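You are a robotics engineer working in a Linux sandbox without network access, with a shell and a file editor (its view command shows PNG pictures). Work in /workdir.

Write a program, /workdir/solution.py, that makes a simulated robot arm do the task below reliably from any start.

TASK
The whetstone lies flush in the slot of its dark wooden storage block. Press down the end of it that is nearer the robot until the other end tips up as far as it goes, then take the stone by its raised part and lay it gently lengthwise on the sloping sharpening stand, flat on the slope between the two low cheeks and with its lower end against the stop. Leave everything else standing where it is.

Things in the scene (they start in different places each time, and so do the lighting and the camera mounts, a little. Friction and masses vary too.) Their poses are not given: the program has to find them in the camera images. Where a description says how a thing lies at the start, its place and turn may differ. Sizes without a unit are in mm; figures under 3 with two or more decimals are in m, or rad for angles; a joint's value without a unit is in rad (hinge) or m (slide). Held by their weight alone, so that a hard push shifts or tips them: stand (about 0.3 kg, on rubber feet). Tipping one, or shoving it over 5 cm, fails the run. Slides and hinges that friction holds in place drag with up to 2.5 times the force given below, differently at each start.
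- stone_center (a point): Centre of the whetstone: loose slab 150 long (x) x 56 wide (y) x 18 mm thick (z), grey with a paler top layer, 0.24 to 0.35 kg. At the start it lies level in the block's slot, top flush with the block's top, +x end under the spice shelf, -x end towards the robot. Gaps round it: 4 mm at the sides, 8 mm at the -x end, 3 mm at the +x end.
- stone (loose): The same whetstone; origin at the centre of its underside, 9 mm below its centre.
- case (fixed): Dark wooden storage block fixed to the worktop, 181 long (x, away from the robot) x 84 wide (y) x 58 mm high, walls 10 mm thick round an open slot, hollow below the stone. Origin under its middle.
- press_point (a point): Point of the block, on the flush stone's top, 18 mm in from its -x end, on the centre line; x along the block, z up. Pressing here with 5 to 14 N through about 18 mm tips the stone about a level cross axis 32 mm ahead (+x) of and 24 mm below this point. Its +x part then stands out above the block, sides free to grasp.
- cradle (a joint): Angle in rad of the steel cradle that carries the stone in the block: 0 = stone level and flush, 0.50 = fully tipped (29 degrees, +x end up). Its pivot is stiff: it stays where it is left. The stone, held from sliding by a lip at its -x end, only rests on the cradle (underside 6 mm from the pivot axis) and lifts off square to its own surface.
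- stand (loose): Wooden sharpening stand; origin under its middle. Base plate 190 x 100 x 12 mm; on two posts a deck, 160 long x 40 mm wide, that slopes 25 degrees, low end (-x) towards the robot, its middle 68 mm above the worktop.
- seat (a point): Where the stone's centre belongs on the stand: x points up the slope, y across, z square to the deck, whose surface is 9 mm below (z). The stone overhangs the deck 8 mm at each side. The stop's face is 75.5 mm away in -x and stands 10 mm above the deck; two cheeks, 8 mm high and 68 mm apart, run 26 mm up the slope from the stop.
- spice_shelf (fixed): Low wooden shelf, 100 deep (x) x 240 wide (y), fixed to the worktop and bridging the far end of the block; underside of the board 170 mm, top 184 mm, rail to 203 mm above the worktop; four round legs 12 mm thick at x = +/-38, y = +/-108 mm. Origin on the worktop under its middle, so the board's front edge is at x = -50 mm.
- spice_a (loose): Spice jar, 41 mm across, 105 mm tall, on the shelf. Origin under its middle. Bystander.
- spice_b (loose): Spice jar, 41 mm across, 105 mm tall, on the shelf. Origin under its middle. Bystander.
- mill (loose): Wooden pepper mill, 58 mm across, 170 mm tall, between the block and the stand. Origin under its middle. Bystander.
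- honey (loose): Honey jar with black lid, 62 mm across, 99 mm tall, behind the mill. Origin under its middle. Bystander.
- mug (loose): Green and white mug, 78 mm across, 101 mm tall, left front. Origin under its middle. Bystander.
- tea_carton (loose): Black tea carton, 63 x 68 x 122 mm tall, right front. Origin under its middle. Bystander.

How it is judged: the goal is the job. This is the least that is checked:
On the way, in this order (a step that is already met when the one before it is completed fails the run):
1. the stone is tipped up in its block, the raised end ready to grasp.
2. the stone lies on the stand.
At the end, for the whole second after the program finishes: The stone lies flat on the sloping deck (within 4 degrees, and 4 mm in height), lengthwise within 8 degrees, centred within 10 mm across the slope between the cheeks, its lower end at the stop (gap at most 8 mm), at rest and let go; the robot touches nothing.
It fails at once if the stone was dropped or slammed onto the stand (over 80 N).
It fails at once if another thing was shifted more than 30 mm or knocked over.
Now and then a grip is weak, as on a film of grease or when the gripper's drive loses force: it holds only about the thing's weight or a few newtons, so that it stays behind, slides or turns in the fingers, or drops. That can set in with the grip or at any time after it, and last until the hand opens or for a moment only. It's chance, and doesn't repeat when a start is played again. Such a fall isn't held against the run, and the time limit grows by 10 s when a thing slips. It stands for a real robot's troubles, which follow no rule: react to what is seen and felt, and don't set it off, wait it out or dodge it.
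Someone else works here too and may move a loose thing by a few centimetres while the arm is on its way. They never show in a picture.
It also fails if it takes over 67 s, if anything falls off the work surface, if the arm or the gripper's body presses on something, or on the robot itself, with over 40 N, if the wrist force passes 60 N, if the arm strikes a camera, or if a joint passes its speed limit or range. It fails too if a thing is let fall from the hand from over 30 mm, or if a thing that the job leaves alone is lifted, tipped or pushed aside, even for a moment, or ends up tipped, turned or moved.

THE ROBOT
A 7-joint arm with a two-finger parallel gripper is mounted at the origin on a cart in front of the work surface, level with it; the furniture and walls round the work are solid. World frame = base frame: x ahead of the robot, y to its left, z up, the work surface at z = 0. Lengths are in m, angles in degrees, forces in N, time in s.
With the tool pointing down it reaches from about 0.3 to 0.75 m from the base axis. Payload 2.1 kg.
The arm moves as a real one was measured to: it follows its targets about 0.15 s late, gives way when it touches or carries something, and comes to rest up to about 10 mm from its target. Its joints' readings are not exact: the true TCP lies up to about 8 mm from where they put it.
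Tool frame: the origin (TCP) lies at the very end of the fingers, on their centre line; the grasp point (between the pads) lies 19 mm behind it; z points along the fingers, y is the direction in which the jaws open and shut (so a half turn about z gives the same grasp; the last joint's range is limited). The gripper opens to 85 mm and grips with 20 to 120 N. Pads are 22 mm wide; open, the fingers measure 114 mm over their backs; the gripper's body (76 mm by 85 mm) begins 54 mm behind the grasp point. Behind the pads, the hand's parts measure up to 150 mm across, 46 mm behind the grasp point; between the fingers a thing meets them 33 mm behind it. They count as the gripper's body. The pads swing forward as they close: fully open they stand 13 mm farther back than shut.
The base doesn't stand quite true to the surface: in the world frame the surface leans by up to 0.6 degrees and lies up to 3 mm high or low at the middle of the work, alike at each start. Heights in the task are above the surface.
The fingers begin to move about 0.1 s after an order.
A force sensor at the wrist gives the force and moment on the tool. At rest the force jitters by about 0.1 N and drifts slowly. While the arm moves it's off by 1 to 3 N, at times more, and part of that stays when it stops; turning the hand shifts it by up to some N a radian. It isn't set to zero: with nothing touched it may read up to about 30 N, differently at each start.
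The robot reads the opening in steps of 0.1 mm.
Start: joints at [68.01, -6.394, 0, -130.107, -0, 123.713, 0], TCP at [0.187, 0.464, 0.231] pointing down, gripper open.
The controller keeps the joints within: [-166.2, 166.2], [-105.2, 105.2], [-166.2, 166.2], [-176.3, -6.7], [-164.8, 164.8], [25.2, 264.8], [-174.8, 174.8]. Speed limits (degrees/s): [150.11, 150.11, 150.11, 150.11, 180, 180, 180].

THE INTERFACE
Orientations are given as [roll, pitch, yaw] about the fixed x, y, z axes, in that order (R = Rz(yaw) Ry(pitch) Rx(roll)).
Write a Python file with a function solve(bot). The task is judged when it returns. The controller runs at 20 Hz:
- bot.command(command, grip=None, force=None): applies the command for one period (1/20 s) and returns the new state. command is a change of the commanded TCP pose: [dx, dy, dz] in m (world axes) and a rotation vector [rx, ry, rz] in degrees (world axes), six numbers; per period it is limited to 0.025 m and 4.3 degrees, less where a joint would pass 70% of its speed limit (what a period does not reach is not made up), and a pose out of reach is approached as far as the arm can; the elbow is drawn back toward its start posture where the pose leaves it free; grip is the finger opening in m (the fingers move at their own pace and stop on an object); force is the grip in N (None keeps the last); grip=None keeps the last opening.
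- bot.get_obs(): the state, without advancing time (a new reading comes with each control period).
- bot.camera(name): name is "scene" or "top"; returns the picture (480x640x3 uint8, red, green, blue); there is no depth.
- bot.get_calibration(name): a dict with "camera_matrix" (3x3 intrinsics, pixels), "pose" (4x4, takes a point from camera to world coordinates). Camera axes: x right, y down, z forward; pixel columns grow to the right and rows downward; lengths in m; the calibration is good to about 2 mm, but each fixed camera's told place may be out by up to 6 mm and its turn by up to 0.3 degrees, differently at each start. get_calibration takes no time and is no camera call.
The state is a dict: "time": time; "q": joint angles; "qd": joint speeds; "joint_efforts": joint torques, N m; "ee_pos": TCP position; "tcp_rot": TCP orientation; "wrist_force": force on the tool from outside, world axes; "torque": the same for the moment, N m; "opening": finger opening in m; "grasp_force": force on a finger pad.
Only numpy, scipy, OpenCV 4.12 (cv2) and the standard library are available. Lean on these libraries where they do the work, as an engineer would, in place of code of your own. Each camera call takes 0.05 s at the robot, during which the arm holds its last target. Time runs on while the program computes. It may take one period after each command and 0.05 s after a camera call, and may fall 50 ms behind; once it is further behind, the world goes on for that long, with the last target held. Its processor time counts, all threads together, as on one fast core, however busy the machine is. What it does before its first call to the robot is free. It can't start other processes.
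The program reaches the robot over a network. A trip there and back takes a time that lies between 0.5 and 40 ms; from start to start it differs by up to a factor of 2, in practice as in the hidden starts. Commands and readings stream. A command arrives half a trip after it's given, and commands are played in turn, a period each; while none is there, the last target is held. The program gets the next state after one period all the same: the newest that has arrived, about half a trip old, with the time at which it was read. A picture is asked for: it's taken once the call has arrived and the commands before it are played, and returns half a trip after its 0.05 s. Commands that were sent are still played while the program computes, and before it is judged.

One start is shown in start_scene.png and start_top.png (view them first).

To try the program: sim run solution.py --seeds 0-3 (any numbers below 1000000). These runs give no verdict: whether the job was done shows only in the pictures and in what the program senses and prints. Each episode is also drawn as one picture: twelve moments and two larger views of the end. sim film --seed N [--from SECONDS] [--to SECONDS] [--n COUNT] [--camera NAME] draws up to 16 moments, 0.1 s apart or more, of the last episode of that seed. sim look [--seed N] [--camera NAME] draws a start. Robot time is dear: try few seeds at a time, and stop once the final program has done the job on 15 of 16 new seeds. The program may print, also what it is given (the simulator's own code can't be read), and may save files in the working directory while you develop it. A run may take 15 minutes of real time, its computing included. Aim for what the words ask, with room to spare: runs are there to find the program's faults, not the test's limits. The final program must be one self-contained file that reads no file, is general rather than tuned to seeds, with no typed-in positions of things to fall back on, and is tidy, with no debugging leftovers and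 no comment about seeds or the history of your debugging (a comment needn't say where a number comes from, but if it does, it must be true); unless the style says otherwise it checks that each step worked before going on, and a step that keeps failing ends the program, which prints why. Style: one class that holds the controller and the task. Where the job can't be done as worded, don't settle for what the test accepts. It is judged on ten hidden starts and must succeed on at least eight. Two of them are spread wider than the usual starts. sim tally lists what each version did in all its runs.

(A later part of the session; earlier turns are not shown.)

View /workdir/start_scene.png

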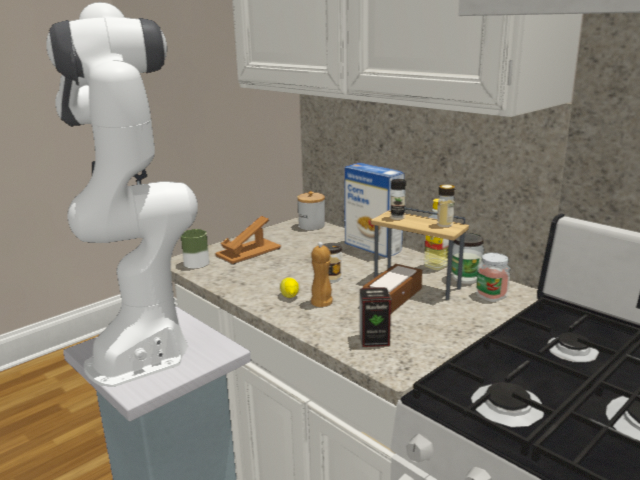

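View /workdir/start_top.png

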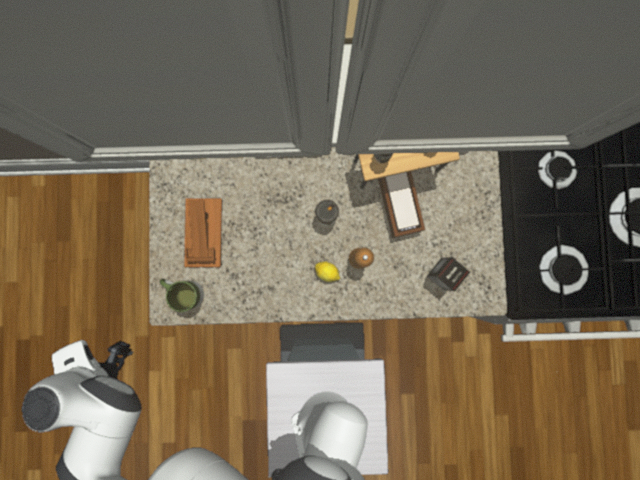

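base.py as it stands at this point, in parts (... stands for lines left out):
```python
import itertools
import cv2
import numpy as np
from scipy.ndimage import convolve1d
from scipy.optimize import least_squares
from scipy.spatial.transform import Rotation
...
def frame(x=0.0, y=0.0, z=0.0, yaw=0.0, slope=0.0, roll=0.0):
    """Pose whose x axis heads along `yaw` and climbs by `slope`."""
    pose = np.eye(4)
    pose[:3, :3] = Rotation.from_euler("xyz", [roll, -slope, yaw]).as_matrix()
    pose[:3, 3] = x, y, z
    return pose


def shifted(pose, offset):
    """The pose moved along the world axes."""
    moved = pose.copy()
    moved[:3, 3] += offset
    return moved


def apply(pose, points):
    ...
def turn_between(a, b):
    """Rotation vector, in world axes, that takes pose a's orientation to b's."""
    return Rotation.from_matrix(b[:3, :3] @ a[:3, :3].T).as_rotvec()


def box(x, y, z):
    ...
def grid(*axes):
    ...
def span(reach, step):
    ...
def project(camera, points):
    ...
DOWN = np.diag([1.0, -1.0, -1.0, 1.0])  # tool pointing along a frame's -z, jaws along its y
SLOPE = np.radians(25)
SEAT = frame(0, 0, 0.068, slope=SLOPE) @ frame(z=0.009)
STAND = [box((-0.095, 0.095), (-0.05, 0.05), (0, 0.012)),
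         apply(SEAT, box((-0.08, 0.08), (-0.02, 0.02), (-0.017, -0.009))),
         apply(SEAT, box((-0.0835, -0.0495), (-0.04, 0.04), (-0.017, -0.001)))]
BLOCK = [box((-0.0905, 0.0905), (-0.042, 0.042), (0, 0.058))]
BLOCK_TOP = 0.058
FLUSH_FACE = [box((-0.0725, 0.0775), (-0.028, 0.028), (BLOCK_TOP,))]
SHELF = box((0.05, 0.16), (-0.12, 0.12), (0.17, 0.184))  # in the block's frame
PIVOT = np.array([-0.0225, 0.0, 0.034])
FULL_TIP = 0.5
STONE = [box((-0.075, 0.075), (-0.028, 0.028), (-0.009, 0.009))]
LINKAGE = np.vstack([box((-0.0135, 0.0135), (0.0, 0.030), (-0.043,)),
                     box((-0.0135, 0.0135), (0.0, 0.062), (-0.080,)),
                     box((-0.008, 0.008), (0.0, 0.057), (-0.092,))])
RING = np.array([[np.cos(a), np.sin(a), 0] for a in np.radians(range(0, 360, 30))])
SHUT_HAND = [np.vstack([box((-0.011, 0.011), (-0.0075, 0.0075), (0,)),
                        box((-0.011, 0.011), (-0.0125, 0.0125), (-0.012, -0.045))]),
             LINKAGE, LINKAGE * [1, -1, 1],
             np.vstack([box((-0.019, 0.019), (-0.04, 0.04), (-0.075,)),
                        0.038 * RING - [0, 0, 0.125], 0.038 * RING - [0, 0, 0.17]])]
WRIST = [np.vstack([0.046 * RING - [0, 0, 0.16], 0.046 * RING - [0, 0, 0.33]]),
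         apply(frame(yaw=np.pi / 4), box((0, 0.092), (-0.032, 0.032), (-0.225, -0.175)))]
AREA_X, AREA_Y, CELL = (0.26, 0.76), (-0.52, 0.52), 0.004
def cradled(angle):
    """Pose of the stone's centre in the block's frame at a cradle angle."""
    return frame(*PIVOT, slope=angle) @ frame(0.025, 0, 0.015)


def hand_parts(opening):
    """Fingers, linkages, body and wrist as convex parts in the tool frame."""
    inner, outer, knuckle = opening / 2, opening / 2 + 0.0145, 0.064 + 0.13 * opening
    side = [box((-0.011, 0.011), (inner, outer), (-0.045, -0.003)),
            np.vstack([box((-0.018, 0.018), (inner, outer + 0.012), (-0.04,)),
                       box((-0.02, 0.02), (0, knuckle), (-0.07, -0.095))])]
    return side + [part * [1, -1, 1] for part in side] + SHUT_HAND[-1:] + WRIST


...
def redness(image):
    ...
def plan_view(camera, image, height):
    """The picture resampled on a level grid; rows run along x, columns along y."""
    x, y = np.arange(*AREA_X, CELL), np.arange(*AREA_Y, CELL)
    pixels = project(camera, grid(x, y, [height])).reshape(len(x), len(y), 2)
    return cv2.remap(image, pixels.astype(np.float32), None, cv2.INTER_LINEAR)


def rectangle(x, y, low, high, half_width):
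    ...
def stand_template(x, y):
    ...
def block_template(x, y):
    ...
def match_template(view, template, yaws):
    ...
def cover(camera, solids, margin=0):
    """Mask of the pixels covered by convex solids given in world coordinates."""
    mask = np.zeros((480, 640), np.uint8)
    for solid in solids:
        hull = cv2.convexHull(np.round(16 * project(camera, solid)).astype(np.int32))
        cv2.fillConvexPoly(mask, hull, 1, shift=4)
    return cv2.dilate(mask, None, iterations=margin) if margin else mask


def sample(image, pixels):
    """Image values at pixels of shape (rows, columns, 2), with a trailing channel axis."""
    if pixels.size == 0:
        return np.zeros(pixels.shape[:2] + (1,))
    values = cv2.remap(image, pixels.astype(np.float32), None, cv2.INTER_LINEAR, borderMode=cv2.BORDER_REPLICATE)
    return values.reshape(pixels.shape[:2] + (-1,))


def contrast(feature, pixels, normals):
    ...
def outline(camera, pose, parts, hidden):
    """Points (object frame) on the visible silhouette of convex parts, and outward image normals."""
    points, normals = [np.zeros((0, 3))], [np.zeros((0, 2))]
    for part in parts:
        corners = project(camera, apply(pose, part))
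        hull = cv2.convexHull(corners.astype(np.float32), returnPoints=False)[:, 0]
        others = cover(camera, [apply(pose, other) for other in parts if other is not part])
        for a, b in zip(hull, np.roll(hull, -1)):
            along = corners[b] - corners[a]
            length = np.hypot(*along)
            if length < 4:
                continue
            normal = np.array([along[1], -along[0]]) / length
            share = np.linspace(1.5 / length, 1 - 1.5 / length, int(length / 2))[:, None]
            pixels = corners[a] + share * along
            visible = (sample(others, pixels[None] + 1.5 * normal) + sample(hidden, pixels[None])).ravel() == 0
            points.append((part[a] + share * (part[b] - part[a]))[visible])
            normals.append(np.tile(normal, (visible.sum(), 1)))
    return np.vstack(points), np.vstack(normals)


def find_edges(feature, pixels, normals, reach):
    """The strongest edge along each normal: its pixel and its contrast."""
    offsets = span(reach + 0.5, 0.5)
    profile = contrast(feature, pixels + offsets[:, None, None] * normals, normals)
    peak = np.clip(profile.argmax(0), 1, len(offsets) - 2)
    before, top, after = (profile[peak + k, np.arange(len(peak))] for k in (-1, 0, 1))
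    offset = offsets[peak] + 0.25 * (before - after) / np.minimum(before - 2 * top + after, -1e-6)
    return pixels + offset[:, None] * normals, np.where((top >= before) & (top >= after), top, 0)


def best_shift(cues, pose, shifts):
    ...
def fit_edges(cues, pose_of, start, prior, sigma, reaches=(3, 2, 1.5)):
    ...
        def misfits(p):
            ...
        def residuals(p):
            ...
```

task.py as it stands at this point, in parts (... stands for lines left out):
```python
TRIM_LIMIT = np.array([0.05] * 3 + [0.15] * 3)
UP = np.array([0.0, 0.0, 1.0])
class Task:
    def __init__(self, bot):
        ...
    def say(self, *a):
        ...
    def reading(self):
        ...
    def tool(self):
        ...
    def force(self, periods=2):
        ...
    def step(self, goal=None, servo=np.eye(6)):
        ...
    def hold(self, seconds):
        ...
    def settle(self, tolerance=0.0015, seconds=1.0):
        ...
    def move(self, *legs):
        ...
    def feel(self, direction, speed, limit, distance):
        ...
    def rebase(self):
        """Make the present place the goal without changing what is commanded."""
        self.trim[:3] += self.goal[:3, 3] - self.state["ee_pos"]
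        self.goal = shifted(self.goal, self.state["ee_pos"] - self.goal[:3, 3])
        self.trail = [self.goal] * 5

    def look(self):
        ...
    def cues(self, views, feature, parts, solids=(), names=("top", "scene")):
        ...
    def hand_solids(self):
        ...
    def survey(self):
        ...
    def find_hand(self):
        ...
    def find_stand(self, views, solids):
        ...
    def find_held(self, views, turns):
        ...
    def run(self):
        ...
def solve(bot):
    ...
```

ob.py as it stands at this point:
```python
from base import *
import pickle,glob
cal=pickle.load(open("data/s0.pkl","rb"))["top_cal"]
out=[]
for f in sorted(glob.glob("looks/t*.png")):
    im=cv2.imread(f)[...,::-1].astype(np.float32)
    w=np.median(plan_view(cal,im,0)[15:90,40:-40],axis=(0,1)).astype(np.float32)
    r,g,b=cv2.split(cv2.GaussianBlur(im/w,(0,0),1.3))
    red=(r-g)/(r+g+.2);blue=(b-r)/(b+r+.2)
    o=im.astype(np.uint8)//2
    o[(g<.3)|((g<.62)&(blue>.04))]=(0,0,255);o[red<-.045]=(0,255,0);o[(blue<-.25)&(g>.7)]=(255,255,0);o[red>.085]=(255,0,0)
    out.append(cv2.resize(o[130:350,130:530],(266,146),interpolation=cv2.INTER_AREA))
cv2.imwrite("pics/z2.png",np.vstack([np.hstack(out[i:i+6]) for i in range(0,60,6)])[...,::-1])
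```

```bash
cd /workdir; cat > solution.py <<'E'
"""Tip the whetstone up in its block, take it and lay it on the sharpening stand.

Things are located by laying the outlines of their known shapes on the pictures. The top camera
defines the working frame; the scene camera and the arm's readings are registered to it as the
job goes. Heights and the stop are found by touch. Units are m, rad, N and s.
"""
import itertools

import cv2
import numpy as np
from scipy.ndimage import convolve1d
from scipy.optimize import differential_evolution, least_squares
from scipy.spatial import ConvexHull
from scipy.spatial.transform import Rotation

cv2.setNumThreads(1)


# ---------------------------------------------------------------- geometry

def frame(x=0.0, y=0.0, z=0.0, yaw=0.0, slope=0.0, roll=0.0):
    """Pose whose x axis heads along `yaw` and climbs by `slope`."""
    pose = np.eye(4)
    pose[:3, :3] = Rotation.from_euler("xyz", [roll, -slope, yaw]).as_matrix()
    pose[:3, 3] = x, y, z
    return pose


def level(params):
    """Pose on the worktop from (x, y, yaw)."""
    return frame(params[0], params[1], 0, params[2])


def shifted(pose, offset):
    """The pose moved along the world axes."""
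    moved = pose.copy()
    moved[:3, 3] += offset
    return moved


def apply(pose, points):
    return np.asarray(points) @ pose[:3, :3].T + pose[:3, 3]


def relative(base, pose):
    return np.linalg.inv(base) @ pose


def turn_between(a, b):
    """Rotation vector, in world axes, that takes pose a's orientation to b's."""
    return Rotation.from_matrix(b[:3, :3] @ a[:3, :3].T).as_rotvec()


def heading(pose):
    """Yaw of a tool or stone pose, taken from its y axis."""
    return np.arctan2(-pose[0, 1], pose[1, 1])


def box(x, y, z):
    return np.array(list(itertools.product(x, y, z)), float)


def ring(radius, *heights):
    return np.array([[radius * np.cos(a), radius * np.sin(a), z]
                     for a in np.radians(range(0, 360, 30)) for z in heights])


def grid(*axes):
    return np.stack(np.meshgrid(*axes, indexing="ij"), -1).reshape(-1, len(axes))


def span(reach, step):
    return np.arange(-round(reach / step), round(reach / step) + 1) * step


def box_surface(corners, step=0.006):
    """Points all over the faces of a box() in any pose."""
    edges = corners[[4, 2, 1]] - corners[0]
    shares = grid(*[np.linspace(0, 1, int(np.linalg.norm(edge) / step) + 2) for edge in edges])
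    return corners[0] + shares[(shares % 1 == 0).any(1)] @ edges


def clearance(pose, parts, points):
    """Least distance from convex parts at a pose to world points; negative if one is inside."""
    local = apply(np.linalg.inv(pose), points)
    least = 0.03
    for part in parts:
        near = local[((local > part.min(0) - least) & (local < part.max(0) + least)).all(1)]
        if len(near):
            planes = ConvexHull(part).equations
            least = min(least, (near @ planes[:, :3].T + planes[:, 3]).max(1).min())
            if least < 0:
                break
    return least


# ------------------------------------------------------------------ shapes

UP = np.array([0.0, 0.0, 1.0])
DOWN = np.diag([1.0, -1.0, -1.0, 1.0])  # tool pointing along a frame's -z, jaws along its y

STONE = [box((-0.075, 0.075), (-0.028, 0.028), (-0.009, 0.009))]
HEEL = frame(-0.075, 0, -0.009)  # the stone's lower end, at its underside

SLOPE = np.radians(25)
SEAT = frame(0, 0, 0.068, slope=SLOPE) @ frame(z=0.009)
STAND = [box((-0.095, 0.095), (-0.05, 0.05), (0, 0.012)),
         apply(SEAT, box((-0.08, 0.08), (-0.02, 0.02), (-0.017, -0.009))),
         apply(SEAT, box((-0.0835, -0.0495), (-0.04, 0.04), (-0.017, -0.001)))]

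BLOCK_TOP = 0.058
BLOCK = [box((-0.0905, 0.0905), (-0.042, 0.042), (0, BLOCK_TOP))]
FLUSH_FACE = [box((-0.0725, 0.0775), (-0.028, 0.028), (BLOCK_TOP,))]
FULL_TIP = 0.5
# The shelf in the block's frame: board, room taken by the jars, legs.
SHELF_EDGE = 0.05
SHELF = ([box((SHELF_EDGE, 0.16), (-0.12, 0.12), (0.17, 0.184)), box((0.075, 0.16), (-0.12, 0.12), (0.184, 0.29))]
         + [box((x - 0.008, x + 0.008), (y - 0.008, y + 0.008), (0, 0.17))
            for x in (0.067, 0.143) for y in (-0.108, 0.108)])

# Bystanders on the worktop: weights of (redness, blueness, darkness), radius and height.
BYSTANDERS = {"mill": ((1, 0, 0), 0.029, 0.17), "lemon": ((0, -1, 0), 0.036, 0.06),
              "mug": ((-1, -0.5, 0.05), 0.05, 0.101), "carton": ((0, 0.5, 1), 0.047, 0.122),
              "honey": ((0, 1, 0.15), 0.032, 0.099)}

# The shut gripper's outline and the wrist behind it, in the tool frame.
LINKAGE = np.vstack([box((-0.0126, 0.0126), (0, 0.0275), (-0.0455,)), box((-0.0144, 0.0144), (0, 0.06), (-0.084,)),
                     box((-0.009, 0.009), (0, 0.058), (-0.092,))])
SHUT_HAND = [np.vstack([box((-0.011, 0.011), (-0.003, 0.003), (0,)),
                        box((-0.011, 0.011), (-0.0125, 0.0125), (-0.014, -0.045))]),
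             LINKAGE, LINKAGE * [1, -1, 1],
             np.vstack([box((-0.016, 0.016), (-0.02, 0.02), (-0.05,)),
                        box((-0.012, 0.012), (-0.036, 0.036), (-0.09, -0.11))]),
             np.vstack([box((-0.012, 0.012), (-0.036, 0.036), (-0.108,)), ring(0.037, -0.13, -0.17)])]
WRIST = [ring(0.046, -0.16, -0.33), apply(frame(yaw=np.pi / 4), box((0, 0.092), (-0.032, 0.032), (-0.225, -0.175)))]

AREA_X, AREA_Y, CELL = (0.26, 0.76), (-0.52, 0.52), 0.004  # the part of the worktop that is searched


def cradled(angle):
    """Pose of the stone's centre in the block's frame at a cradle angle."""
    return frame(-0.0225, 0, 0.034, slope=angle) @ frame(0.025, 0, 0.015)


def hand_parts(opening):
    """Fingers, linkages, body and wrist as convex parts in the tool frame."""
    inner, outer, knuckle = opening / 2, opening / 2 + 0.0145, 0.063 + 0.14 * opening
    tip = -0.013 * (opening / 0.085) ** 2.4
    side = [np.vstack([box((-0.011, 0.011), (inner, inner + 0.007), (tip,)),
                       box((-0.011, 0.011), (inner, outer), (tip - 0.014, -0.05))]),
            np.vstack([box((-0.016, 0.016), (inner, outer + 0.014), (tip - 0.04,)),
                       box((-0.02, 0.02), (0, knuckle), (-0.075, -0.1))])]
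    body = np.vstack([box((-0.02, 0.02), (-0.043, 0.043), (-0.073,)), ring(0.04, -0.115, -0.17)])
    return side + [part * [1, -1, 1] for part in side] + [body] + WRIST


# ------------------------------------------------------------------ vision

def project(camera, points):
    pose = camera["pose"]
    rays = (points - pose[:3, 3]) @ (pose[:3, :3] @ camera["camera_matrix"].T)
    return rays[..., :2] / rays[..., 2:]


def sample(image, pixels):
    """Image values at pixels of shape (rows, columns, 2), with a trailing channel axis."""
    if pixels.size == 0:
        return np.zeros(pixels.shape[:2] + (1,))
    values = cv2.remap(image, pixels.astype(np.float32), None, cv2.INTER_LINEAR, borderMode=cv2.BORDER_REPLICATE)
    return values.reshape(pixels.shape[:2] + (-1,))


def plan_view(camera, image, height):
    """The picture resampled on a level grid; rows run along x, columns along y."""
    x, y = np.arange(*AREA_X, CELL), np.arange(*AREA_Y, CELL)
    return sample(image, project(camera, grid(x, y, [height])).reshape(len(x), len(y), 2)).squeeze()


def cover(camera, solids, margin=0):
    """Mask of the pixels covered by convex solids given in world coordinates."""
    mask = np.zeros((480, 640), np.uint8)
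    for solid in solids:
        hull = cv2.convexHull(np.round(16 * project(camera, solid)).astype(np.int32))
        cv2.fillConvexPoly(mask, hull, 1, shift=4)
    return cv2.dilate(mask, None, iterations=margin) if margin else mask


def largest_blob(mask):
    """Contour of a mask's largest blob, or None."""
    contours, _ = cv2.findContours(mask.astype(np.uint8), cv2.RETR_EXTERNAL, cv2.CHAIN_APPROX_NONE)
    return max(contours, key=cv2.contourArea, default=None)


def features(image):
    """Feature maps of a picture that is scaled to make the worktop white.

    wood, grey, pale, dark and colour are scaled so that a step of 1 is a clear edge.
    """
    r, g, b = cv2.split(image)
    redness, blueness, darkness = (r - g) / (r + g + 0.1), (b - r) / (b + r + 0.2), -np.log(g + 0.1)
    return {"image": image, "redness": redness, "tints": cv2.merge([redness, blueness, darkness]),
            "wood": (r - g) / 0.05, "grey": (b - r) / 0.04, "pale": b / 0.2,
            "dark": np.maximum(darkness, 0) / 0.14, "colour": cv2.merge([darkness / 0.08, blueness / 0.025])}


def rectangle(x, y, low, high, half_width):
    return (x > low) & (x < high) & (abs(y) < half_width)


def stand_template(x, y):
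    return (rectangle(x, y, -0.095, 0.095, 0.05),
            rectangle(x, y, -0.111, 0.111, 0.066) & ~rectangle(x, y, -0.097, 0.097, 0.052))


def block_template(x, y):
    rim = rectangle(x, y, -0.0905, 0.02, 0.042) & ~rectangle(x, y, -0.0805, 0.03, 0.032)
    around = rectangle(x, y, -0.108, 0.02, 0.064) & ~rectangle(x, y, -0.096, 0.03, 0.054)
    return rim, around | rectangle(x, y, -0.07, 0.02, 0.026)


def disc_template(x, y):
    radius = np.hypot(x, y)
    return radius < 0.03, (radius > 0.046) & (radius < 0.056)


def match_template(view, template, yaws=(0,)):
    """Best (contrast, [x, y, yaw]) of a template's bright part against its dark part in a plan view."""
    x, y = np.meshgrid(span(0.13, CELL), span(0.13, CELL), indexing="ij")
    found = []
    for yaw in yaws:
        c, s = np.cos(yaw), np.sin(yaw)
        bright, dark = template(c * x + s * y, c * y - s * x)
        kernel = (bright / bright.sum() - dark / dark.sum()).astype(np.float32)
        _, best, _, (col, row) = cv2.minMaxLoc(cv2.filter2D(view, -1, kernel))
        found.append((best, np.array([AREA_X[0] + row * CELL, AREA_Y[0] + col * CELL, yaw])))
    return max(found, key=lambda item: item[0])


def outline(camera, pose, parts, hidden):
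    """Points (object frame) on the visible silhouette of convex parts, and outward image normals."""
    points, normals = [np.zeros((0, 3))], [np.zeros((0, 2))]
    for part in parts:
        corners = project(camera, apply(pose, part))
        hull = cv2.convexHull(corners.astype(np.float32), returnPoints=False)[:, 0]
        others = cover(camera, [apply(pose, other) for other in parts if other is not part])
        for a, b in zip(hull, np.roll(hull, -1)):
            along = corners[b] - corners[a]
            length = np.hypot(*along)
            if length < 4:
                continue
            normal = np.array([along[1], -along[0]]) / length
            share = np.linspace(1.5 / length, 1 - 1.5 / length, int(length / 2))[:, None]
            pixels = corners[a] + share * along
            visible = (sample(others, pixels[None] + 1.5 * normal) + sample(hidden, pixels[None])).ravel() == 0
            points.append((part[a] + share * (part[b] - part[a]))[visible])
            normals.append(np.tile(normal, (visible.sum(), 1)))
    return np.vstack(points), np.vstack(normals)


def contrast(feature, pixels, normals):
    """Step across an outline at pixels of shape (rows, points, 2).

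    A one-channel feature must fall outwards; with more channels any change counts.
    """
    sideways = normals[..., ::-1] * [1, -1]
    step = sum(sample(feature, pixels - normals + k * sideways) - sample(feature, pixels + normals + k * sideways)
               for k in (-1.5, 0, 1.5)) / 3
    return step[..., 0] if feature.ndim == 2 else np.linalg.norm(step, axis=-1)


def find_edges(feature, pixels, normals, reach):
    """The strongest edge along each normal: its pixel and its contrast."""
    offsets = span(reach + 0.5, 0.5)
    profile = contrast(feature, pixels + offsets[:, None, None] * normals, normals)
    peak = np.clip(profile.argmax(0), 1, len(offsets) - 2)
    before, top, after = (profile[peak + k, np.arange(len(peak))] for k in (-1, 0, 1))
    offset = offsets[peak] + 0.25 * (before - after) / np.minimum(before - 2 * top + after, -1e-6)
    return pixels + offset[:, None] * normals, np.where((top >= before) & (top >= after), top, 0)


def best_shift(cues, pose, shifts):
    """The world shift that lays a pose's outlines on the most edges: (share of edges hit, shift).

    A cue is (camera, feature map, convex parts, mask of hidden pixels).
    """
    score, count = -50 * np.linalg.norm(shifts, axis=1), 1
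    for camera, feature, parts, hidden in cues:
        points, normals = outline(camera, pose, parts, hidden)
        moves = project(camera, pose[:3, 3] + shifts) - project(camera, pose[:3, 3])
        moves, index = np.unique(np.round(moves) @ [1, 1j], return_inverse=True)
        pixels = project(camera, apply(pose, points)) + np.c_[moves.real, moves.imag][:, None]
        score += np.tanh(np.maximum(contrast(feature, pixels, normals), -0.6) / 2).sum(1)[index]
        count += len(points)
    return score.max() / count, shifts[score.argmax()]


def fit_edges(cues, pose_of, start, sigma, reaches=(3, 2, 1.5)):
    """Refine pose parameters on image edges: (pose, number of outline points on an edge, their share)."""
    params, sigma = np.array(start, float), np.array(sigma)

    def misfits(p):
        pose = pose_of(p)
        return np.concatenate([((project(camera, apply(pose, points)) - edges) * normals).sum(1)
                               for camera, points, normals, edges in matches])

    def residuals(p):
        misfit = misfits(p)
        return np.r_[np.sign(misfit) * np.sqrt(np.log1p((misfit / 0.6) ** 2) / 2), (p - start) / sigma]

    for reach in reaches:
        matches, count = [], 1
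        for camera, feature, parts, hidden in cues:
            points, normals = outline(camera, pose_of(params), parts, hidden)
            edges, strength = find_edges(feature, project(camera, apply(pose_of(params), points)), normals, reach)
            matches.append((camera, points[strength > 1], normals[strength > 1], edges[strength > 1]))
            count += len(points)
        params = least_squares(residuals, params, x_scale=sigma, max_nfev=8).x
    agreeing = (abs(misfits(params)) < 1).sum()
    return pose_of(params), agreeing, agreeing / count


# ---------------------------------------------------------------- the task

PERIOD = 0.05
SQUEEZE = 100.0
WIDE = 0.082
TRIM_LIMIT = np.array([0.06] * 3 + [0.15] * 3)
NO_SERVO = np.zeros((6, 6))
CARRY_HEIGHT = 0.30  # clears the mill even if the stone swings down in the fingers
ATTEMPTS = 4


class Task:
    """The arm's controller and the job. A step that fails raises RuntimeError with the reason."""

    def __init__(self, bot):
        self.bot = bot
        self.cameras = {name: bot.get_calibration(name) for name in ("top", "scene")}
        self.state = bot.get_obs()
        self.forces = [self.state["wrist_force"]]
        self.goal = self.reading()  # where the reading should be
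        self.trail = [self.goal] * 5  # the last goals, which the arm follows late
        self.sent = self.goal  # the commanded pose
        self.trim = np.zeros(6)  # integral correction between goal and command
        self.offset = np.zeros(3)  # TCP as the cameras see it, less the reading
        self.opening, self.squeeze = None, None
        self.white = self.first = self.worktop = self.block = self.stand = None
        self.in_hand = None  # the stone's pose in the tool frame while it is held

    def say(self, text):
        print(f"{self.state['time']:5.1f} s  {text}")

    # ------------------------------------------------------------- motion

    def reading(self):
        pose = frame(*self.state["ee_pos"])
        pose[:3, :3] = Rotation.from_euler("xyz", self.state["tcp_rot"], degrees=True).as_matrix()
        return pose

    def tool(self):
        return shifted(self.reading(), self.offset)

    def force(self, periods=2):
        return np.mean(self.forces[-periods:], axis=0)

    def step(self, goal=None, servo=np.eye(6)):
        """One control period. `servo` selects the directions in which the arm's sag is trimmed out."""
        if goal is not None:
            self.goal = goal
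        self.trail = self.trail[1:] + [self.goal]
        earlier, due, later = self.trail[:3]
        velocity = (later[:3, 3] - earlier[:3, 3]) / (2 * PERIOD)
        spin = turn_between(earlier, later) / (2 * PERIOD)
        error = np.r_[due[:3, 3] - self.state["ee_pos"], turn_between(self.reading(), due)]
        # Lag along the path, and error during fast motion, say little about the sag.
        error[:3] -= velocity * (error[:3] @ velocity) / (velocity @ velocity + 0.04 ** 2)
        gain = 0.14 / (1 + velocity @ velocity / 0.15 ** 2 + spin @ spin / 0.2 ** 2)
        self.trim = np.clip(self.trim + gain * servo @ error, -TRIM_LIMIT, TRIM_LIMIT)

        target = shifted(self.goal, self.trim[:3])
        target[:3, :3] = Rotation.from_rotvec(self.trim[3:]).as_matrix() @ target[:3, :3]
        travel, turn = target[:3, 3] - self.sent[:3, 3], turn_between(self.sent, target)
        travel /= max(1, np.linalg.norm(travel) / 0.024)
        turn /= max(1, np.linalg.norm(turn) / np.radians(4.2))
        self.sent = shifted(self.sent, travel)
        self.sent[:3, :3] = Rotation.from_rotvec(turn).as_matrix() @ self.sent[:3, :3]
        self.state = self.bot.command(np.r_[travel, np.degrees(turn)], grip=self.opening, force=self.squeeze)
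        self.forces.append(self.state["wrist_force"])

    def hold(self, seconds):
        for _ in range(round(seconds / PERIOD)):
            self.step(servo=NO_SERVO)

    def settle(self, tolerance=0.0015, seconds=0.9):
        for _ in range(round(seconds / PERIOD)):
            self.step()
            if (np.linalg.norm(self.goal[:3, 3] - self.state["ee_pos"]) < tolerance
                    and np.linalg.norm(turn_between(self.goal, self.reading())) < 8 * tolerance
                    and abs(self.state["qd"]).max() < 1500 * tolerance):
                return

    def rebase(self):
        """Make the present place the goal without changing what is commanded."""
        lead = self.goal[:3, 3] - self.state["ee_pos"]
        self.trim[:3] += lead
        self.goal = shifted(self.goal, -lead)
        self.trail = [self.goal] * 5

    def move(self, *legs, until=None, servo=np.eye(6), bump=14.0):
        """Follow (pose, speed) legs with rounded corners; False if `until` stopped the move."""
        start = Rotation.from_matrix(self.goal[:3, :3])
        path = [np.r_[self.goal[:3, 3], 0, 0, 0]]
        for pose, speed in legs:
            end = np.r_[pose[:3, 3] - self.offset, turn_between(self.goal, pose)]
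            change = end - path[-1]
            seconds = np.linalg.norm(np.r_[change[:3] / speed, change[3:] / [0.65, 0.65, 1.0]])
            path.extend(np.linspace(path[-1], end, int(seconds / PERIOD) + 2)[1:])
        half = 8 if max(speed for _, speed in legs) > 0.15 else 5
        window = np.hanning(2 * half + 1)
        path = np.pad(path, ((half - 2, half - 2), (0, 0)), mode="edge")
        zero = self.force(4)
        for point in convolve1d(path, window / window.sum(), axis=0, mode="nearest"):
            goal = frame(*point[:3])
            goal[:3, :3] = (Rotation.from_rotvec(point[3:]) * start).as_matrix()
            self.step(goal, servo)
            if until is not None and until():
                return False
            if np.linalg.norm(self.force() - zero) > bump:
                self.goal = self.trail[0]
                self.hold(0.3)
                raise RuntimeError("the hand met something unexpected")
        return True

    def feel(self, direction, limit, distance, speed=0.02):
        """Creep along a direction; True if a force of `limit` opposed it within the distance."""
        zero, start, origin = self.force(4), self.goal, self.state["ee_pos"]
        servo = np.eye(6)
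        servo[:3, :3] -= np.outer(direction, direction)
        touched = False
        for travelled in np.arange(speed * PERIOD, distance + 0.02, speed * PERIOD):
            self.step(shifted(start, direction * travelled), servo)
            touched = (zero - self.force()) @ direction > limit
            if touched or (self.state["ee_pos"] - origin) @ direction > distance:
                break
        self.rebase()
        return touched

    def hand_empty(self):
        return self.state["opening"] < 0.045

    def grip_failing(self):
        return self.hand_empty() or self.state["grasp_force"] < 0.3 * SQUEEZE

    def check_held(self):
        if self.hand_empty():
            raise RuntimeError("the stone slipped out of the fingers")

    # --------------------------------------------------------- perception

    def look(self):
        images = {name: self.bot.camera(name).astype(np.float32) for name in self.cameras}
        self.state = self.bot.get_obs()
        if self.white is None:
            middle = plan_view(self.cameras["top"], images["top"], 0)[15:90, 40:-40] + 1
            self.white = np.median(middle / middle[..., 1:2], axis=(0, 1)) * np.median(middle[..., 1])
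        return {name: features(image / self.white) for name, image in images.items()}

    def cues(self, views, feature, parts, solids=(), names=("top", "scene")):
        return [(self.cameras[name], views[name][feature], parts, cover(self.cameras[name], solids, 2))
                for name in names]

    def stone_cues(self, views, solids):
        return self.cues(views, "grey", STONE, solids, ["top"]) + self.cues(views, "colour", STONE, solids, ["scene"])

    def hand_solids(self):
        solids = [apply(self.tool(), part) for part in hand_parts(self.state["opening"])]
        return solids if self.in_hand is None else solids + [apply(self.held_pose(), STONE[0])]

    def held_pose(self):
        return self.tool() @ self.in_hand

    def survey(self):
        """Find the worktop, the stand and the block while the arm is out of view."""
        views = self.first = self.look()
        top, yaws, loose = self.cameras["top"], np.radians(span(63, 7)), (0.02, 0.02, 0.2)
        tints = cv2.blur(views["top"]["tints"], (5, 5))
        area = cover(top, [box(AREA_X, AREA_Y, (0,))]) > 0
        bare = largest_blob(area & (abs(tints[..., :2]) < (0.03, 0.045)).all(-1) & (tints[..., 2] < 0.7))
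        self.worktop = cv2.fillConvexPoly(np.zeros(area.shape, np.uint8), cv2.convexHull(bare), 1)

        _, start = match_template(plan_view(top, views["top"]["redness"], 0.012), stand_template, yaws)
        self.stand, _, share = fit_edges(self.cues(views, "wood", STAND, names=["top"]), level, start, loose, (5, 3, 2))
        if share < 0.5:
            raise RuntimeError("the stand was not found")
        _, start = match_template(plan_view(top, views["top"]["redness"], BLOCK_TOP), block_template, yaws)
        board = [apply(level(start), SHELF[0])]
        cues = self.cues(views, "pale", FLUSH_FACE, board, ["top"]) + self.cues(views, "dark", BLOCK, board, ["top"])
        self.block, _, share = fit_edges(cues, level, start, loose, (4, 2, 1.5))
        if share < 0.4:
            raise RuntimeError("the block was not found")
        self.register_scene_camera(views)

    def register_scene_camera(self, views):
        """Correct the scene camera's pose so that it sees block and stand where the top camera does."""
        middle = frame(*(self.block[:3, 3] + self.stand[:3, 3]) / 2)
        cues = []
        for feature, pose, parts in (("wood", self.stand, STAND), ("wood", self.block, BLOCK),
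                                     ("pale", self.block, FLUSH_FACE)):
            cues += self.cues(views, feature, [apply(relative(middle, pose), part) for part in parts], names=["scene"])
        eye = self.cameras["scene"]["pose"]
        _, shift = best_shift(cues, middle, grid(span(0.03, 0.002), span(0.03, 0.002), [0]) @ eye[:3, :3].T)
        seen, _, _ = fit_edges(cues, lambda p: middle @ frame(*p), np.r_[shift, 0, 0, 0], [0.006] * 3 + [0.008] * 3)
        self.cameras["scene"] = dict(self.cameras["scene"], pose=middle @ relative(seen, eye))

    def find_bystanders(self, views, stone):
        """Each loose bystander as an upright cylinder (x, y, radius, height)."""
        top = self.cameras["top"]
        known = ([apply(self.block, part) for part in BLOCK + SHELF] + [apply(self.stand, part) for part in STAND]
                 + [apply(stone, STONE[0])])
        free = self.worktop & (1 - cover(top, known, 3))
        found = []
        for weights, radius, height in BYSTANDERS.values():
            likeness = views["top"]["tints"] @ np.float32(weights) * free
            _, (x, y, _) = match_template(plan_view(top, likeness, 0.6 * height), disc_template)
            found.append((x, y, radius, height))
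            free &= 1 - cover(top, [ring(radius, 0, height) + [x, y, 0]], 2)
        return found

    def obstacles(self, views, stone):
        """Points on everything that the hand has to keep clear of."""
        points = [box_surface(apply(self.block, part)) for part in BLOCK + SHELF]
        points += [box_surface(apply(self.stand, part)) for part in STAND]
        for x, y, radius, height in self.find_bystanders(views, stone):
            points += [ring(radius, *np.arange(0, height, 0.008)) + [x, y, 0]]
            points += [ring(r, height) + [x, y, 0] for r in np.linspace(0.005, radius, 4)]
        return np.vstack(points)

    def viewing_tilt(self, place, yaw):
        """Tilt of the hand at which the top camera sees the fingers past the wrist."""
        ray = place - self.cameras["top"]["pose"][:3, 3]
        return np.radians(34) + np.arctan2(ray[:2] @ [np.cos(yaw), np.sin(yaw)], -ray[2]).clip(0, 0.14)

    def sight_hand(self, base):
        """Show the shut hand to the cameras above a frame, and measure how far off the readings are."""
        self.opening, self.squeeze = 0.0, SQUEEZE
        pose = base @ frame(z=0.235, slope=self.viewing_tilt(base[:3, 3], heading(base))) @ DOWN
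        high = [shifted(p, UP * (0.27 - p[2, 3])) for p in (self.tool(), shifted(pose, -0.02 * base[:3, 0]))]
        self.move((high[0], 0.2), (high[1], 0.3), (pose, 0.15))
        self.settle(0.004)
        for _ in range(2):
            views, tool = self.look(), self.tool()
            cues = self.cues(views, "dark", SHUT_HAND, [apply(tool, part) for part in WRIST])
            _, shift = best_shift(cues, tool, grid(span(0.024, 0.002), span(0.024, 0.002), span(0.016, 0.002)))
            seen, _, share = fit_edges(cues, lambda p: shifted(tool, p), shift, [0.005] * 3, (2, 1.5))
            if share > 0.3:
                self.offset = self.offset + seen[:3, 3] - tool[:3, 3]
                print("   hand", np.round(self.offset * 1e3, 1), round(share, 2))  #DBG
                return
            self.move((shifted(pose, 0.03 * (UP - base[:3, 0])), 0.1))
            self.settle(0.004)
        raise RuntimeError("the hand was not found in the pictures")

    def track_stand(self, views, solids):
        """Find the stand again, since someone may have moved it; returns how far it has gone."""
        cues = self.cues(views, "wood", STAND, solids)
        shifts = grid(span(0.06, 0.003), span(0.06, 0.003), [0])
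        tries = [(*best_shift(cues, self.stand @ frame(yaw=yaw), shifts), yaw) for yaw in np.radians(span(24, 4))]
        _, shift, yaw = max(tries, key=lambda found: found[0] - 0.1 * abs(found[2]))
        coarse = shifted(self.stand @ frame(yaw=yaw), shift)
        pose, count, _ = fit_edges(cues, lambda p: coarse @ level(p), np.zeros(3), (0.005, 0.005, 0.04))
        if count < 25:
            raise RuntimeError("the stand was lost from sight")
        moved = np.linalg.norm(apply(pose, STAND[0]) - apply(self.stand, STAND[0]), axis=1).max()
        print("   stand", np.round((pose[:2, 3] - self.stand[:2, 3]) * 1e3, 1), np.degrees(turn_between(self.stand, pose)[2]).round(1), count)  #DBG
        self.stand = pose
        return moved

    def track_held_stone(self, views):
        """Measure where the stone is in the hand; it may have slid, or turned about the pads."""
        tool, before = self.tool(), self.held_pose()
        cues = self.stone_cues(views, self.hand_solids()[:-1])
        pads = tool @ frame(z=-0.014) @ DOWN

        def turned(angle):
            return pads @ frame(slope=angle) @ relative(pads, before)

        near = span(0.01, 0.0025)
        score, shift = best_shift(cues, before, grid(near, near, near))
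        sunk = grid(near, near, np.arange(-0.04, 0.011, 0.0025))
        tries = [(*best_shift(cues, turned(angle), sunk), angle) for angle in np.radians(np.arange(-8, 81, 4))]
        best, slide, angle = max(tries, key=lambda found: found[0])
        slipped = best > score + 0.08
        start = np.r_[slide, angle] if slipped else np.r_[shift, 0]
        pose, count, share = fit_edges(cues, lambda p: shifted(turned(p[3]), p[:3]), start,
                                       [0.005] * 3 + [0.05 if slipped else 0.005])
        print("   held", np.round((pose[:3, 3] - before[:3, 3]) * 1e3, 1), np.round(np.degrees(np.linalg.norm(turn_between(before, pose))), 1), "%.2f %.2f" % (score, best), np.round(slide * 1e3), np.degrees(angle).round(), count, round(share, 2))  #DBG
        if share < 0.3:
            raise RuntimeError("the stone was not found in the hand")
        self.in_hand = relative(tool, pose)

    def cradle_angle(self, views):
        """How far the stone is tipped in its block, and the share of its raised outline that is seen."""
        cues = self.stone_cues(views, self.hand_solids() + [apply(self.block, SHELF[0])])
        raised = [box((0.0, 0.075), (-0.028, 0.028), (-0.009, 0.009))]
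        cues = [(camera, feature, raised, hidden) for camera, feature, _, hidden in cues]
        slack = grid(span(0.002, 0.002), span(0.002, 0.002), [0])
        angles = np.arange(0, FULL_TIP + 0.01, 0.025)
        scores = [best_shift(cues, self.block @ cradled(angle), slack)[0] for angle in angles]
        print("   cradle", np.round(scores, 2))  #DBG
        return angles[np.argmax(scores)]

    def find_stone(self, views):
        """The pose of the stone wherever it lies."""
        raise RuntimeError("todo")

    # ---------------------------------------------------------- the steps

    def tip_stone(self, views):
        """Press the stone's near end down to the cradle's stop."""
        things = self.obstacles(views, self.block @ cradled(0))
        things = things[things[:, 2] > BLOCK_TOP + 0.001]
        self.sight_hand(self.block @ frame(x=-0.02))
        sighted = self.state["ee_pos"]
        for x in (-0.056, -0.051, -0.060):
            def at(z, roll):
                return self.block @ frame(x, 0, z, roll=roll) @ DOWN

            # Lean away from a bystander that stands close beside the block.
            roll = max(np.radians([0, 6, -6, 12, -12]), key=lambda r: min(
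                clearance(at(z, r), hand_parts(0), things) for z in (0.04, 0.07, 0.1, 0.13)) - 0.03 * abs(r))
            print("   roll", np.degrees(roll))  #DBG
            self.move((at(max(0.125, self.tool()[2, 3] - 0.04), roll), 0.2), (at(0.1, roll), 0.16), (at(0.073, roll), 0.07))
            self.settle(0.002, 0.6)
            zero = self.force(4)
            if not self.feel(-UP, 2.5, 0.05):
                raise RuntimeError("the fingers did not find the stone's top")
            if sighted is not None:
                ray = sighted - self.cameras["top"]["pose"][:3, 3]
                print("   touch z", round((BLOCK_TOP - self.tool()[2, 3]) * 1e3, 1))  #DBG
                self.offset = self.offset + ray / ray[2] * (BLOCK_TOP - self.tool()[2, 3])
                sighted = None
            self.press(zero)
            depth = BLOCK_TOP - self.tool()[2, 3]
            self.move((at(0.125, roll), 0.12), bump=np.inf)
            angle = self.cradle_angle(self.look())
            self.say(f"pressed; the stone is tipped {np.degrees(angle):.0f} degrees")
            if angle > FULL_TIP - 0.06:
                return self.block @ cradled(FULL_TIP)
        raise RuntimeError("the stone does not tip all the way")

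    def press(self, zero):
        """Push down, drawing back with the turning stone, until the force rises at the stop; then ease off."""
        start, axes = self.goal, self.block[:3, :3]
        lead, tipping_force, sink = np.zeros(2), 0.0, 0.0
        while sink < 0.07:
            depth, push = BLOCK_TOP - self.tool()[2, 3], (self.force() - zero) @ axes
            if depth < 0.009:
                tipping_force = max(tipping_force, push[2])
            if push[2] > 38 or (depth > 0.011 and push[2] > tipping_force + 9):
                break
            sink += 0.001
            lead += 0.0003 * (push[:2] - [0.3 * push[2], 0])
            self.step(shifted(start, axes @ [lead[0] - 0.4 * depth, lead[1], -sink]), NO_SERVO)
        self.hold(0.15)
        print("   press", np.round(apply(np.linalg.inv(self.block), self.tool()[:3, 3]) * 1e3, 1), round(tipping_force, 1), np.round(push, 1))  #DBG
        self.move((shifted(start, self.offset - 0.006 * axes[:, 0] - 0.008 * UP), 0.14), servo=NO_SERVO, bump=np.inf)

    def plan_grasp(self, stone, things):
        """The grasp across the stone with the most room round it: (tool pose, stone pose, opening)."""
        options = []
        for flip, along, lean, opening in itertools.product(
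                (0, np.pi), (0.036, 0.048, 0.02, 0, -0.02), np.radians([0, -12, -24]), (WIDE, 0.07)):
            pose = stone @ frame(yaw=flip)
            tool = pose @ frame(along, 0, -0.004, slope=lean) @ frame(z=-0.01) @ DOWN
            tips = apply(tool, box((-0.011, 0.011), (-0.035, 0.035), (-0.004,)))
            tool = shifted(tool, -tool[:3, 2] * max(0, 0.002 - tips[:, 2].min()))
            bearing = np.arctan2(tool[1, 3], tool[0, 3])
            twist = abs((heading(tool @ DOWN) - bearing + np.pi) % (2 * np.pi) - np.pi)
            if twist > np.radians(115) or tool[2, 2] > -np.cos(np.radians(42)):
                continue
            room = min(clearance(tool @ frame(z=-back), hand_parts(opening), things) for back in (0, 0.025, 0.05))
            merit = min(room, 0.01) - 0.015 * abs(lean) - 0.05 * abs(along - 0.02) - 0.001 * twist + 0.2 * opening
            options.append((merit, room, tool, pose, opening))
        options = [option for option in options if option[1] > -0.002]
        if not options:
            raise RuntimeError("there is no room to grasp the stone")
        print("   grasp room", max(options, key=lambda option: option[0])[1])  #DBG
        return max(options, key=lambda option: option[0])[2:]

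    def pick(self, grasp, stone, opening):
        """Close on the stone and lift it clear of what it lay in or on."""
        self.opening, self.squeeze = opening, SQUEEZE
        above = grasp @ frame(z=-0.055)
        if self.tool()[2, 3] > 0.2:
            self.move((shifted(above, UP * (0.23 - above[2, 3])), 0.2), (shifted(above, 0.02 * UP), 0.16))
        self.move((above, 0.15), (grasp @ frame(z=-0.02), 0.08))
        zero = self.force(4)
        if not self.move((grasp, 0.04), until=lambda: np.linalg.norm(self.force() - zero) > 5):
            self.move((self.tool() @ frame(z=-0.003), 0.05))
        self.settle(0.002, 0.5)
        self.opening = 0.0
        self.hold(0.55)
        if self.grip_failing() or self.state["opening"] > 0.062:
            raise RuntimeError("the fingers have no firm hold of the stone")
        self.in_hand = relative(self.tool(), stone)

        # Under the shelf the stone must be drawn back before it can go up.
        corners = apply(relative(self.block, stone), STONE[0])
        beneath = abs(corners[:, 1]).min() < 0.14
        back = -self.block[:3, 0] * max(0, corners[:, 0].max() - SHELF_EDGE + 0.016) * beneath
        start = shifted(self.goal, self.offset)
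        lift = [(shifted(start, 0.02 * UP), 0.05), (shifted(start, 0.05 * UP), 0.08),
                (shifted(start, 0.06 * UP + back), 0.08), (shifted(start, 0.1 * UP + 1.1 * back), 0.14)]
        if not self.move(*lift, until=lambda: self.hand_empty() or (
                self.grip_failing() and self.tool()[2, 3] < start[2, 3] + 0.025)):
            if not self.hand_empty():
                self.move((start, 0.06), until=lambda: self.force()[2] - zero[2] > 6)
            self.in_hand = None
            raise RuntimeError("the grip gave way on lifting")
        self.say("holding the stone")

    def over_seat(self, gap, height, pitch):
        """Tool pose that holds the stone's heel `gap` from the stop, `height` straight above the deck."""
        heel = self.stand @ SEAT @ HEEL @ frame(x=gap, slope=pitch)
        return shifted(heel @ np.linalg.inv(self.in_hand @ HEEL), height * UP)

    def carry(self):
        """Bring the stone above the stand and look at both."""
        tilt = self.viewing_tilt(self.stand[:3, 3], heading(self.stand))
        view = self.stand @ frame(0.015, 0, 0.225, slope=tilt) @ DOWN
        here = shifted(self.goal, self.offset)
        legs = [(view, 0.16)]
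        if np.linalg.norm(here[:2, 3] - view[:2, 3]) > 0.08:
            legs = [(shifted(pose, UP * (CARRY_HEIGHT - pose[2, 3])), speed)
                    for pose, speed in ((here, 0.22), (view, 0.28))] + legs
        self.move(*legs, until=self.hand_empty)
        self.settle(0.003)
        self.check_held()
        views = self.look()
        self.track_held_stone(views)
        self.track_stand(views, self.hand_solids())

    def seat(self):
        """Touch the deck above the cheeks, slide down just clear of it to the stop, and set the stone down."""
        gap, pitch = 0.038, np.radians(1.2)
        self.move((self.over_seat(gap, 0.045, pitch), 0.16), (self.over_seat(gap, 0.016, pitch), 0.07),
                  until=self.hand_empty)
        for _ in range(3):
            self.settle(0.002, 0.6)
            self.check_held()
            views = self.look()
            self.track_held_stone(views)
            moved = self.track_stand(views, self.hand_solids())
            if moved < 0.006 and self.hand_tilt_at_seat() > 0:
                break
            raise RuntimeError("the stand or the stone has shifted")
        self.move((self.over_seat(gap, 0.011, pitch), 0.05))
        self.settle(0.0012, 0.5)
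        self.report("hover")  #DBG
        if not self.feel(-UP, 2.0, 0.028):
            raise RuntimeError("the stone did not touch the deck")
        self.report("touch")  #DBG
        along, _, normal = (self.stand @ SEAT)[:3, :3].T
        self.trim[:3] += 0.004 * UP
        height = relative(self.stand @ SEAT, self.held_pose() @ HEEL)[2, 3] + 0.009
        self.move((shifted(self.over_seat(gap - 0.003, 0, pitch), (height + 0.0035) * normal), 0.05))
        self.settle(0.001, 0.4)
        self.report("raised")  #DBG
        ok = self.feel(-along, 1.8, gap + 0.005)
        self.report("slid %s" % ok)  #DBG
        self.feel(-normal, 4.5, 0.015)
        self.report("down")  #DBG
        self.in_hand = None

    def report(self, text):  #DBG
        rel = relative(self.stand @ SEAT, self.held_pose())  #DBG
        self.say(f"{text} {np.round(apply(rel, HEEL[:3, 3]) * 1e3 + [75.5, 0, 9], 1)} {np.round(np.degrees(turn_between(np.eye(4), rel)), 1)}")  #DBG

    def hand_tilt_at_seat(self):
        """How far the hand would lean back towards the robot with the stone flat on the deck."""
        return np.arcsin(self.over_seat(0, 0, 0)[:3, 2] @ self.stand[:3, 0])

    def lay_down_turned(self):
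        """Stand a stone that has swung down on its heel, and let it turn back in a light grip."""
        pitch = np.arctan2(*relative(self.stand @ SEAT, self.held_pose())[[2, 0], 0])
        gap = 0.024
        self.move((self.over_seat(gap, 0.035, pitch), 0.1), (self.over_seat(gap, 0.012, pitch), 0.05),
                  until=self.hand_empty)
        self.settle(0.002, 0.5)
        self.check_held()
        if not self.feel(-UP, 3.0, 0.035):
            raise RuntimeError("the stone's heel did not touch the deck")
        self.report("heel")  #DBG
        self.squeeze = 20.0
        heel, start = self.held_pose() @ HEEL, shifted(self.goal, self.offset)
        pads = relative(heel, start @ frame(z=-0.014))[:3, 3]
        tilt = np.arcsin(start[:3, 2] @ self.stand[:3, 0])
        arc = []
        for share in np.linspace(0, 1, 9)[1:]:
            centre = apply(heel @ frame(slope=-share * pitch), pads) - 0.003 * UP
            hand = frame(*centre, heading(self.stand), tilt + share * (np.radians(8) - tilt))
            arc.append((hand @ DOWN @ frame(z=0.014), 0.06))
        self.move(*arc, until=self.hand_empty)
        self.feel(-UP, 3.0, 0.015)
        self.in_hand = None

    def withdraw(self):
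        """Let go, back off along the fingers and take the arm out of the top camera's view."""
        self.in_hand = None
        if not self.hand_empty():
            self.opening = 0.074
            self.hold(0.4)
        self.rebase()
        clear = shifted(self.goal, self.offset) @ frame(z=-0.055 if self.tool()[2, 3] < 0.2 else 0)
        side = np.copysign(max(abs(clear[1, 3]), 0.27), clear[1, 3])
        self.move((clear, 0.08), (shifted(clear, UP * max(0, 0.25 - clear[2, 3])), 0.2),
                  (frame(AREA_X[0], side, CARRY_HEIGHT, np.sign(side) * 0.3, 0.15) @ DOWN, 0.25), bump=25)
        self.hold(0.25)

    def is_seated(self, stone):
        on_deck = relative(self.stand @ SEAT, stone)
        ends = apply(on_deck, [[-0.075, 0, 0], [0.075, 0, 0]])
        lower, upper = ends[np.argsort(ends[:, 0])]
        gap = lower[0] + 0.0755
        print("   seated?", np.round(lower * 1e3 + [75.5, 0, 0], 1), np.round(upper * 1e3, 1), np.degrees(np.arccos(abs(on_deck[2, 2]))).round(1))  #DBG
        return (-0.005 < gap < 0.0065 and abs(lower[1]) < 0.008 and abs(upper[1]) < 0.011
                and abs(on_deck[2, 3]) < 0.004 and abs(on_deck[2, 2]) > np.cos(np.radians(4)))

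    def run(self):
        self.survey()
        views = self.first
        stone = self.tip_stone(views)
        for attempt in range(ATTEMPTS):
            try:
                if self.in_hand is None:
                    plan = self.plan_grasp(stone, self.obstacles(views, stone))
                    self.pick(*plan)
                self.carry()
                if self.hand_tilt_at_seat() > np.radians(0):
                    self.seat()
                else:
                    self.say("the stone has turned in the fingers")
                    self.lay_down_turned()
            except RuntimeError as trouble:
                self.say(trouble)
                if self.in_hand is not None and not self.hand_empty():
                    continue
            self.withdraw()
            views = self.look()
            stone = self.find_stone(views)


def solve(bot):
    task = Task(bot)
    try:
        task.run()
    except RuntimeError as trouble:
        task.say(f"giving up: {trouble}")
E
cat > ob.py <<'E'
from solution import *
import pickle,glob,time
d=pickle.load(open("data/s0.pkl","rb"))
class B:
    def __init__(s,im): s.im=im
    def get_calibration(s,n): return d[n+"_cal"]
    def get_obs(s): return d["obs"]
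    def camera(s,n): return s.im if n=="top" else d[n][0]
out=[];Task.register_scene_camera=lambda s,v:0
for f in sorted(glob.glob("looks/t*.png")):
    im=cv2.imread(f)[...,::-1].copy();t=Task(B(im));t.survey();cal=t.cameras["top"]
    o=im.copy();o[t.worktop==0]//=3
    for (x,y,r,h),c in zip(t.find_bystanders(t.first,t.block@cradled(0)),[(255,0,0),(255,0,255),(0,255,0),(0,0,255),(0,255,255)]):
        cv2.polylines(o,[cv2.convexHull(project(cal,ring(r,0,h)+[x,y,0]).astype(np.int32))],True,c,2)
    out.append(cv2.resize(o[130:350,130:530],(266,146),interpolation=cv2.INTER_AREA))
cv2.imwrite("pics/z2.png",np.vstack([np.hstack(out[i:i+6]) for i in range(0,60,6)])[...,::-1])
E
python3 ob.py
```

View /workdir/pics/z2.png

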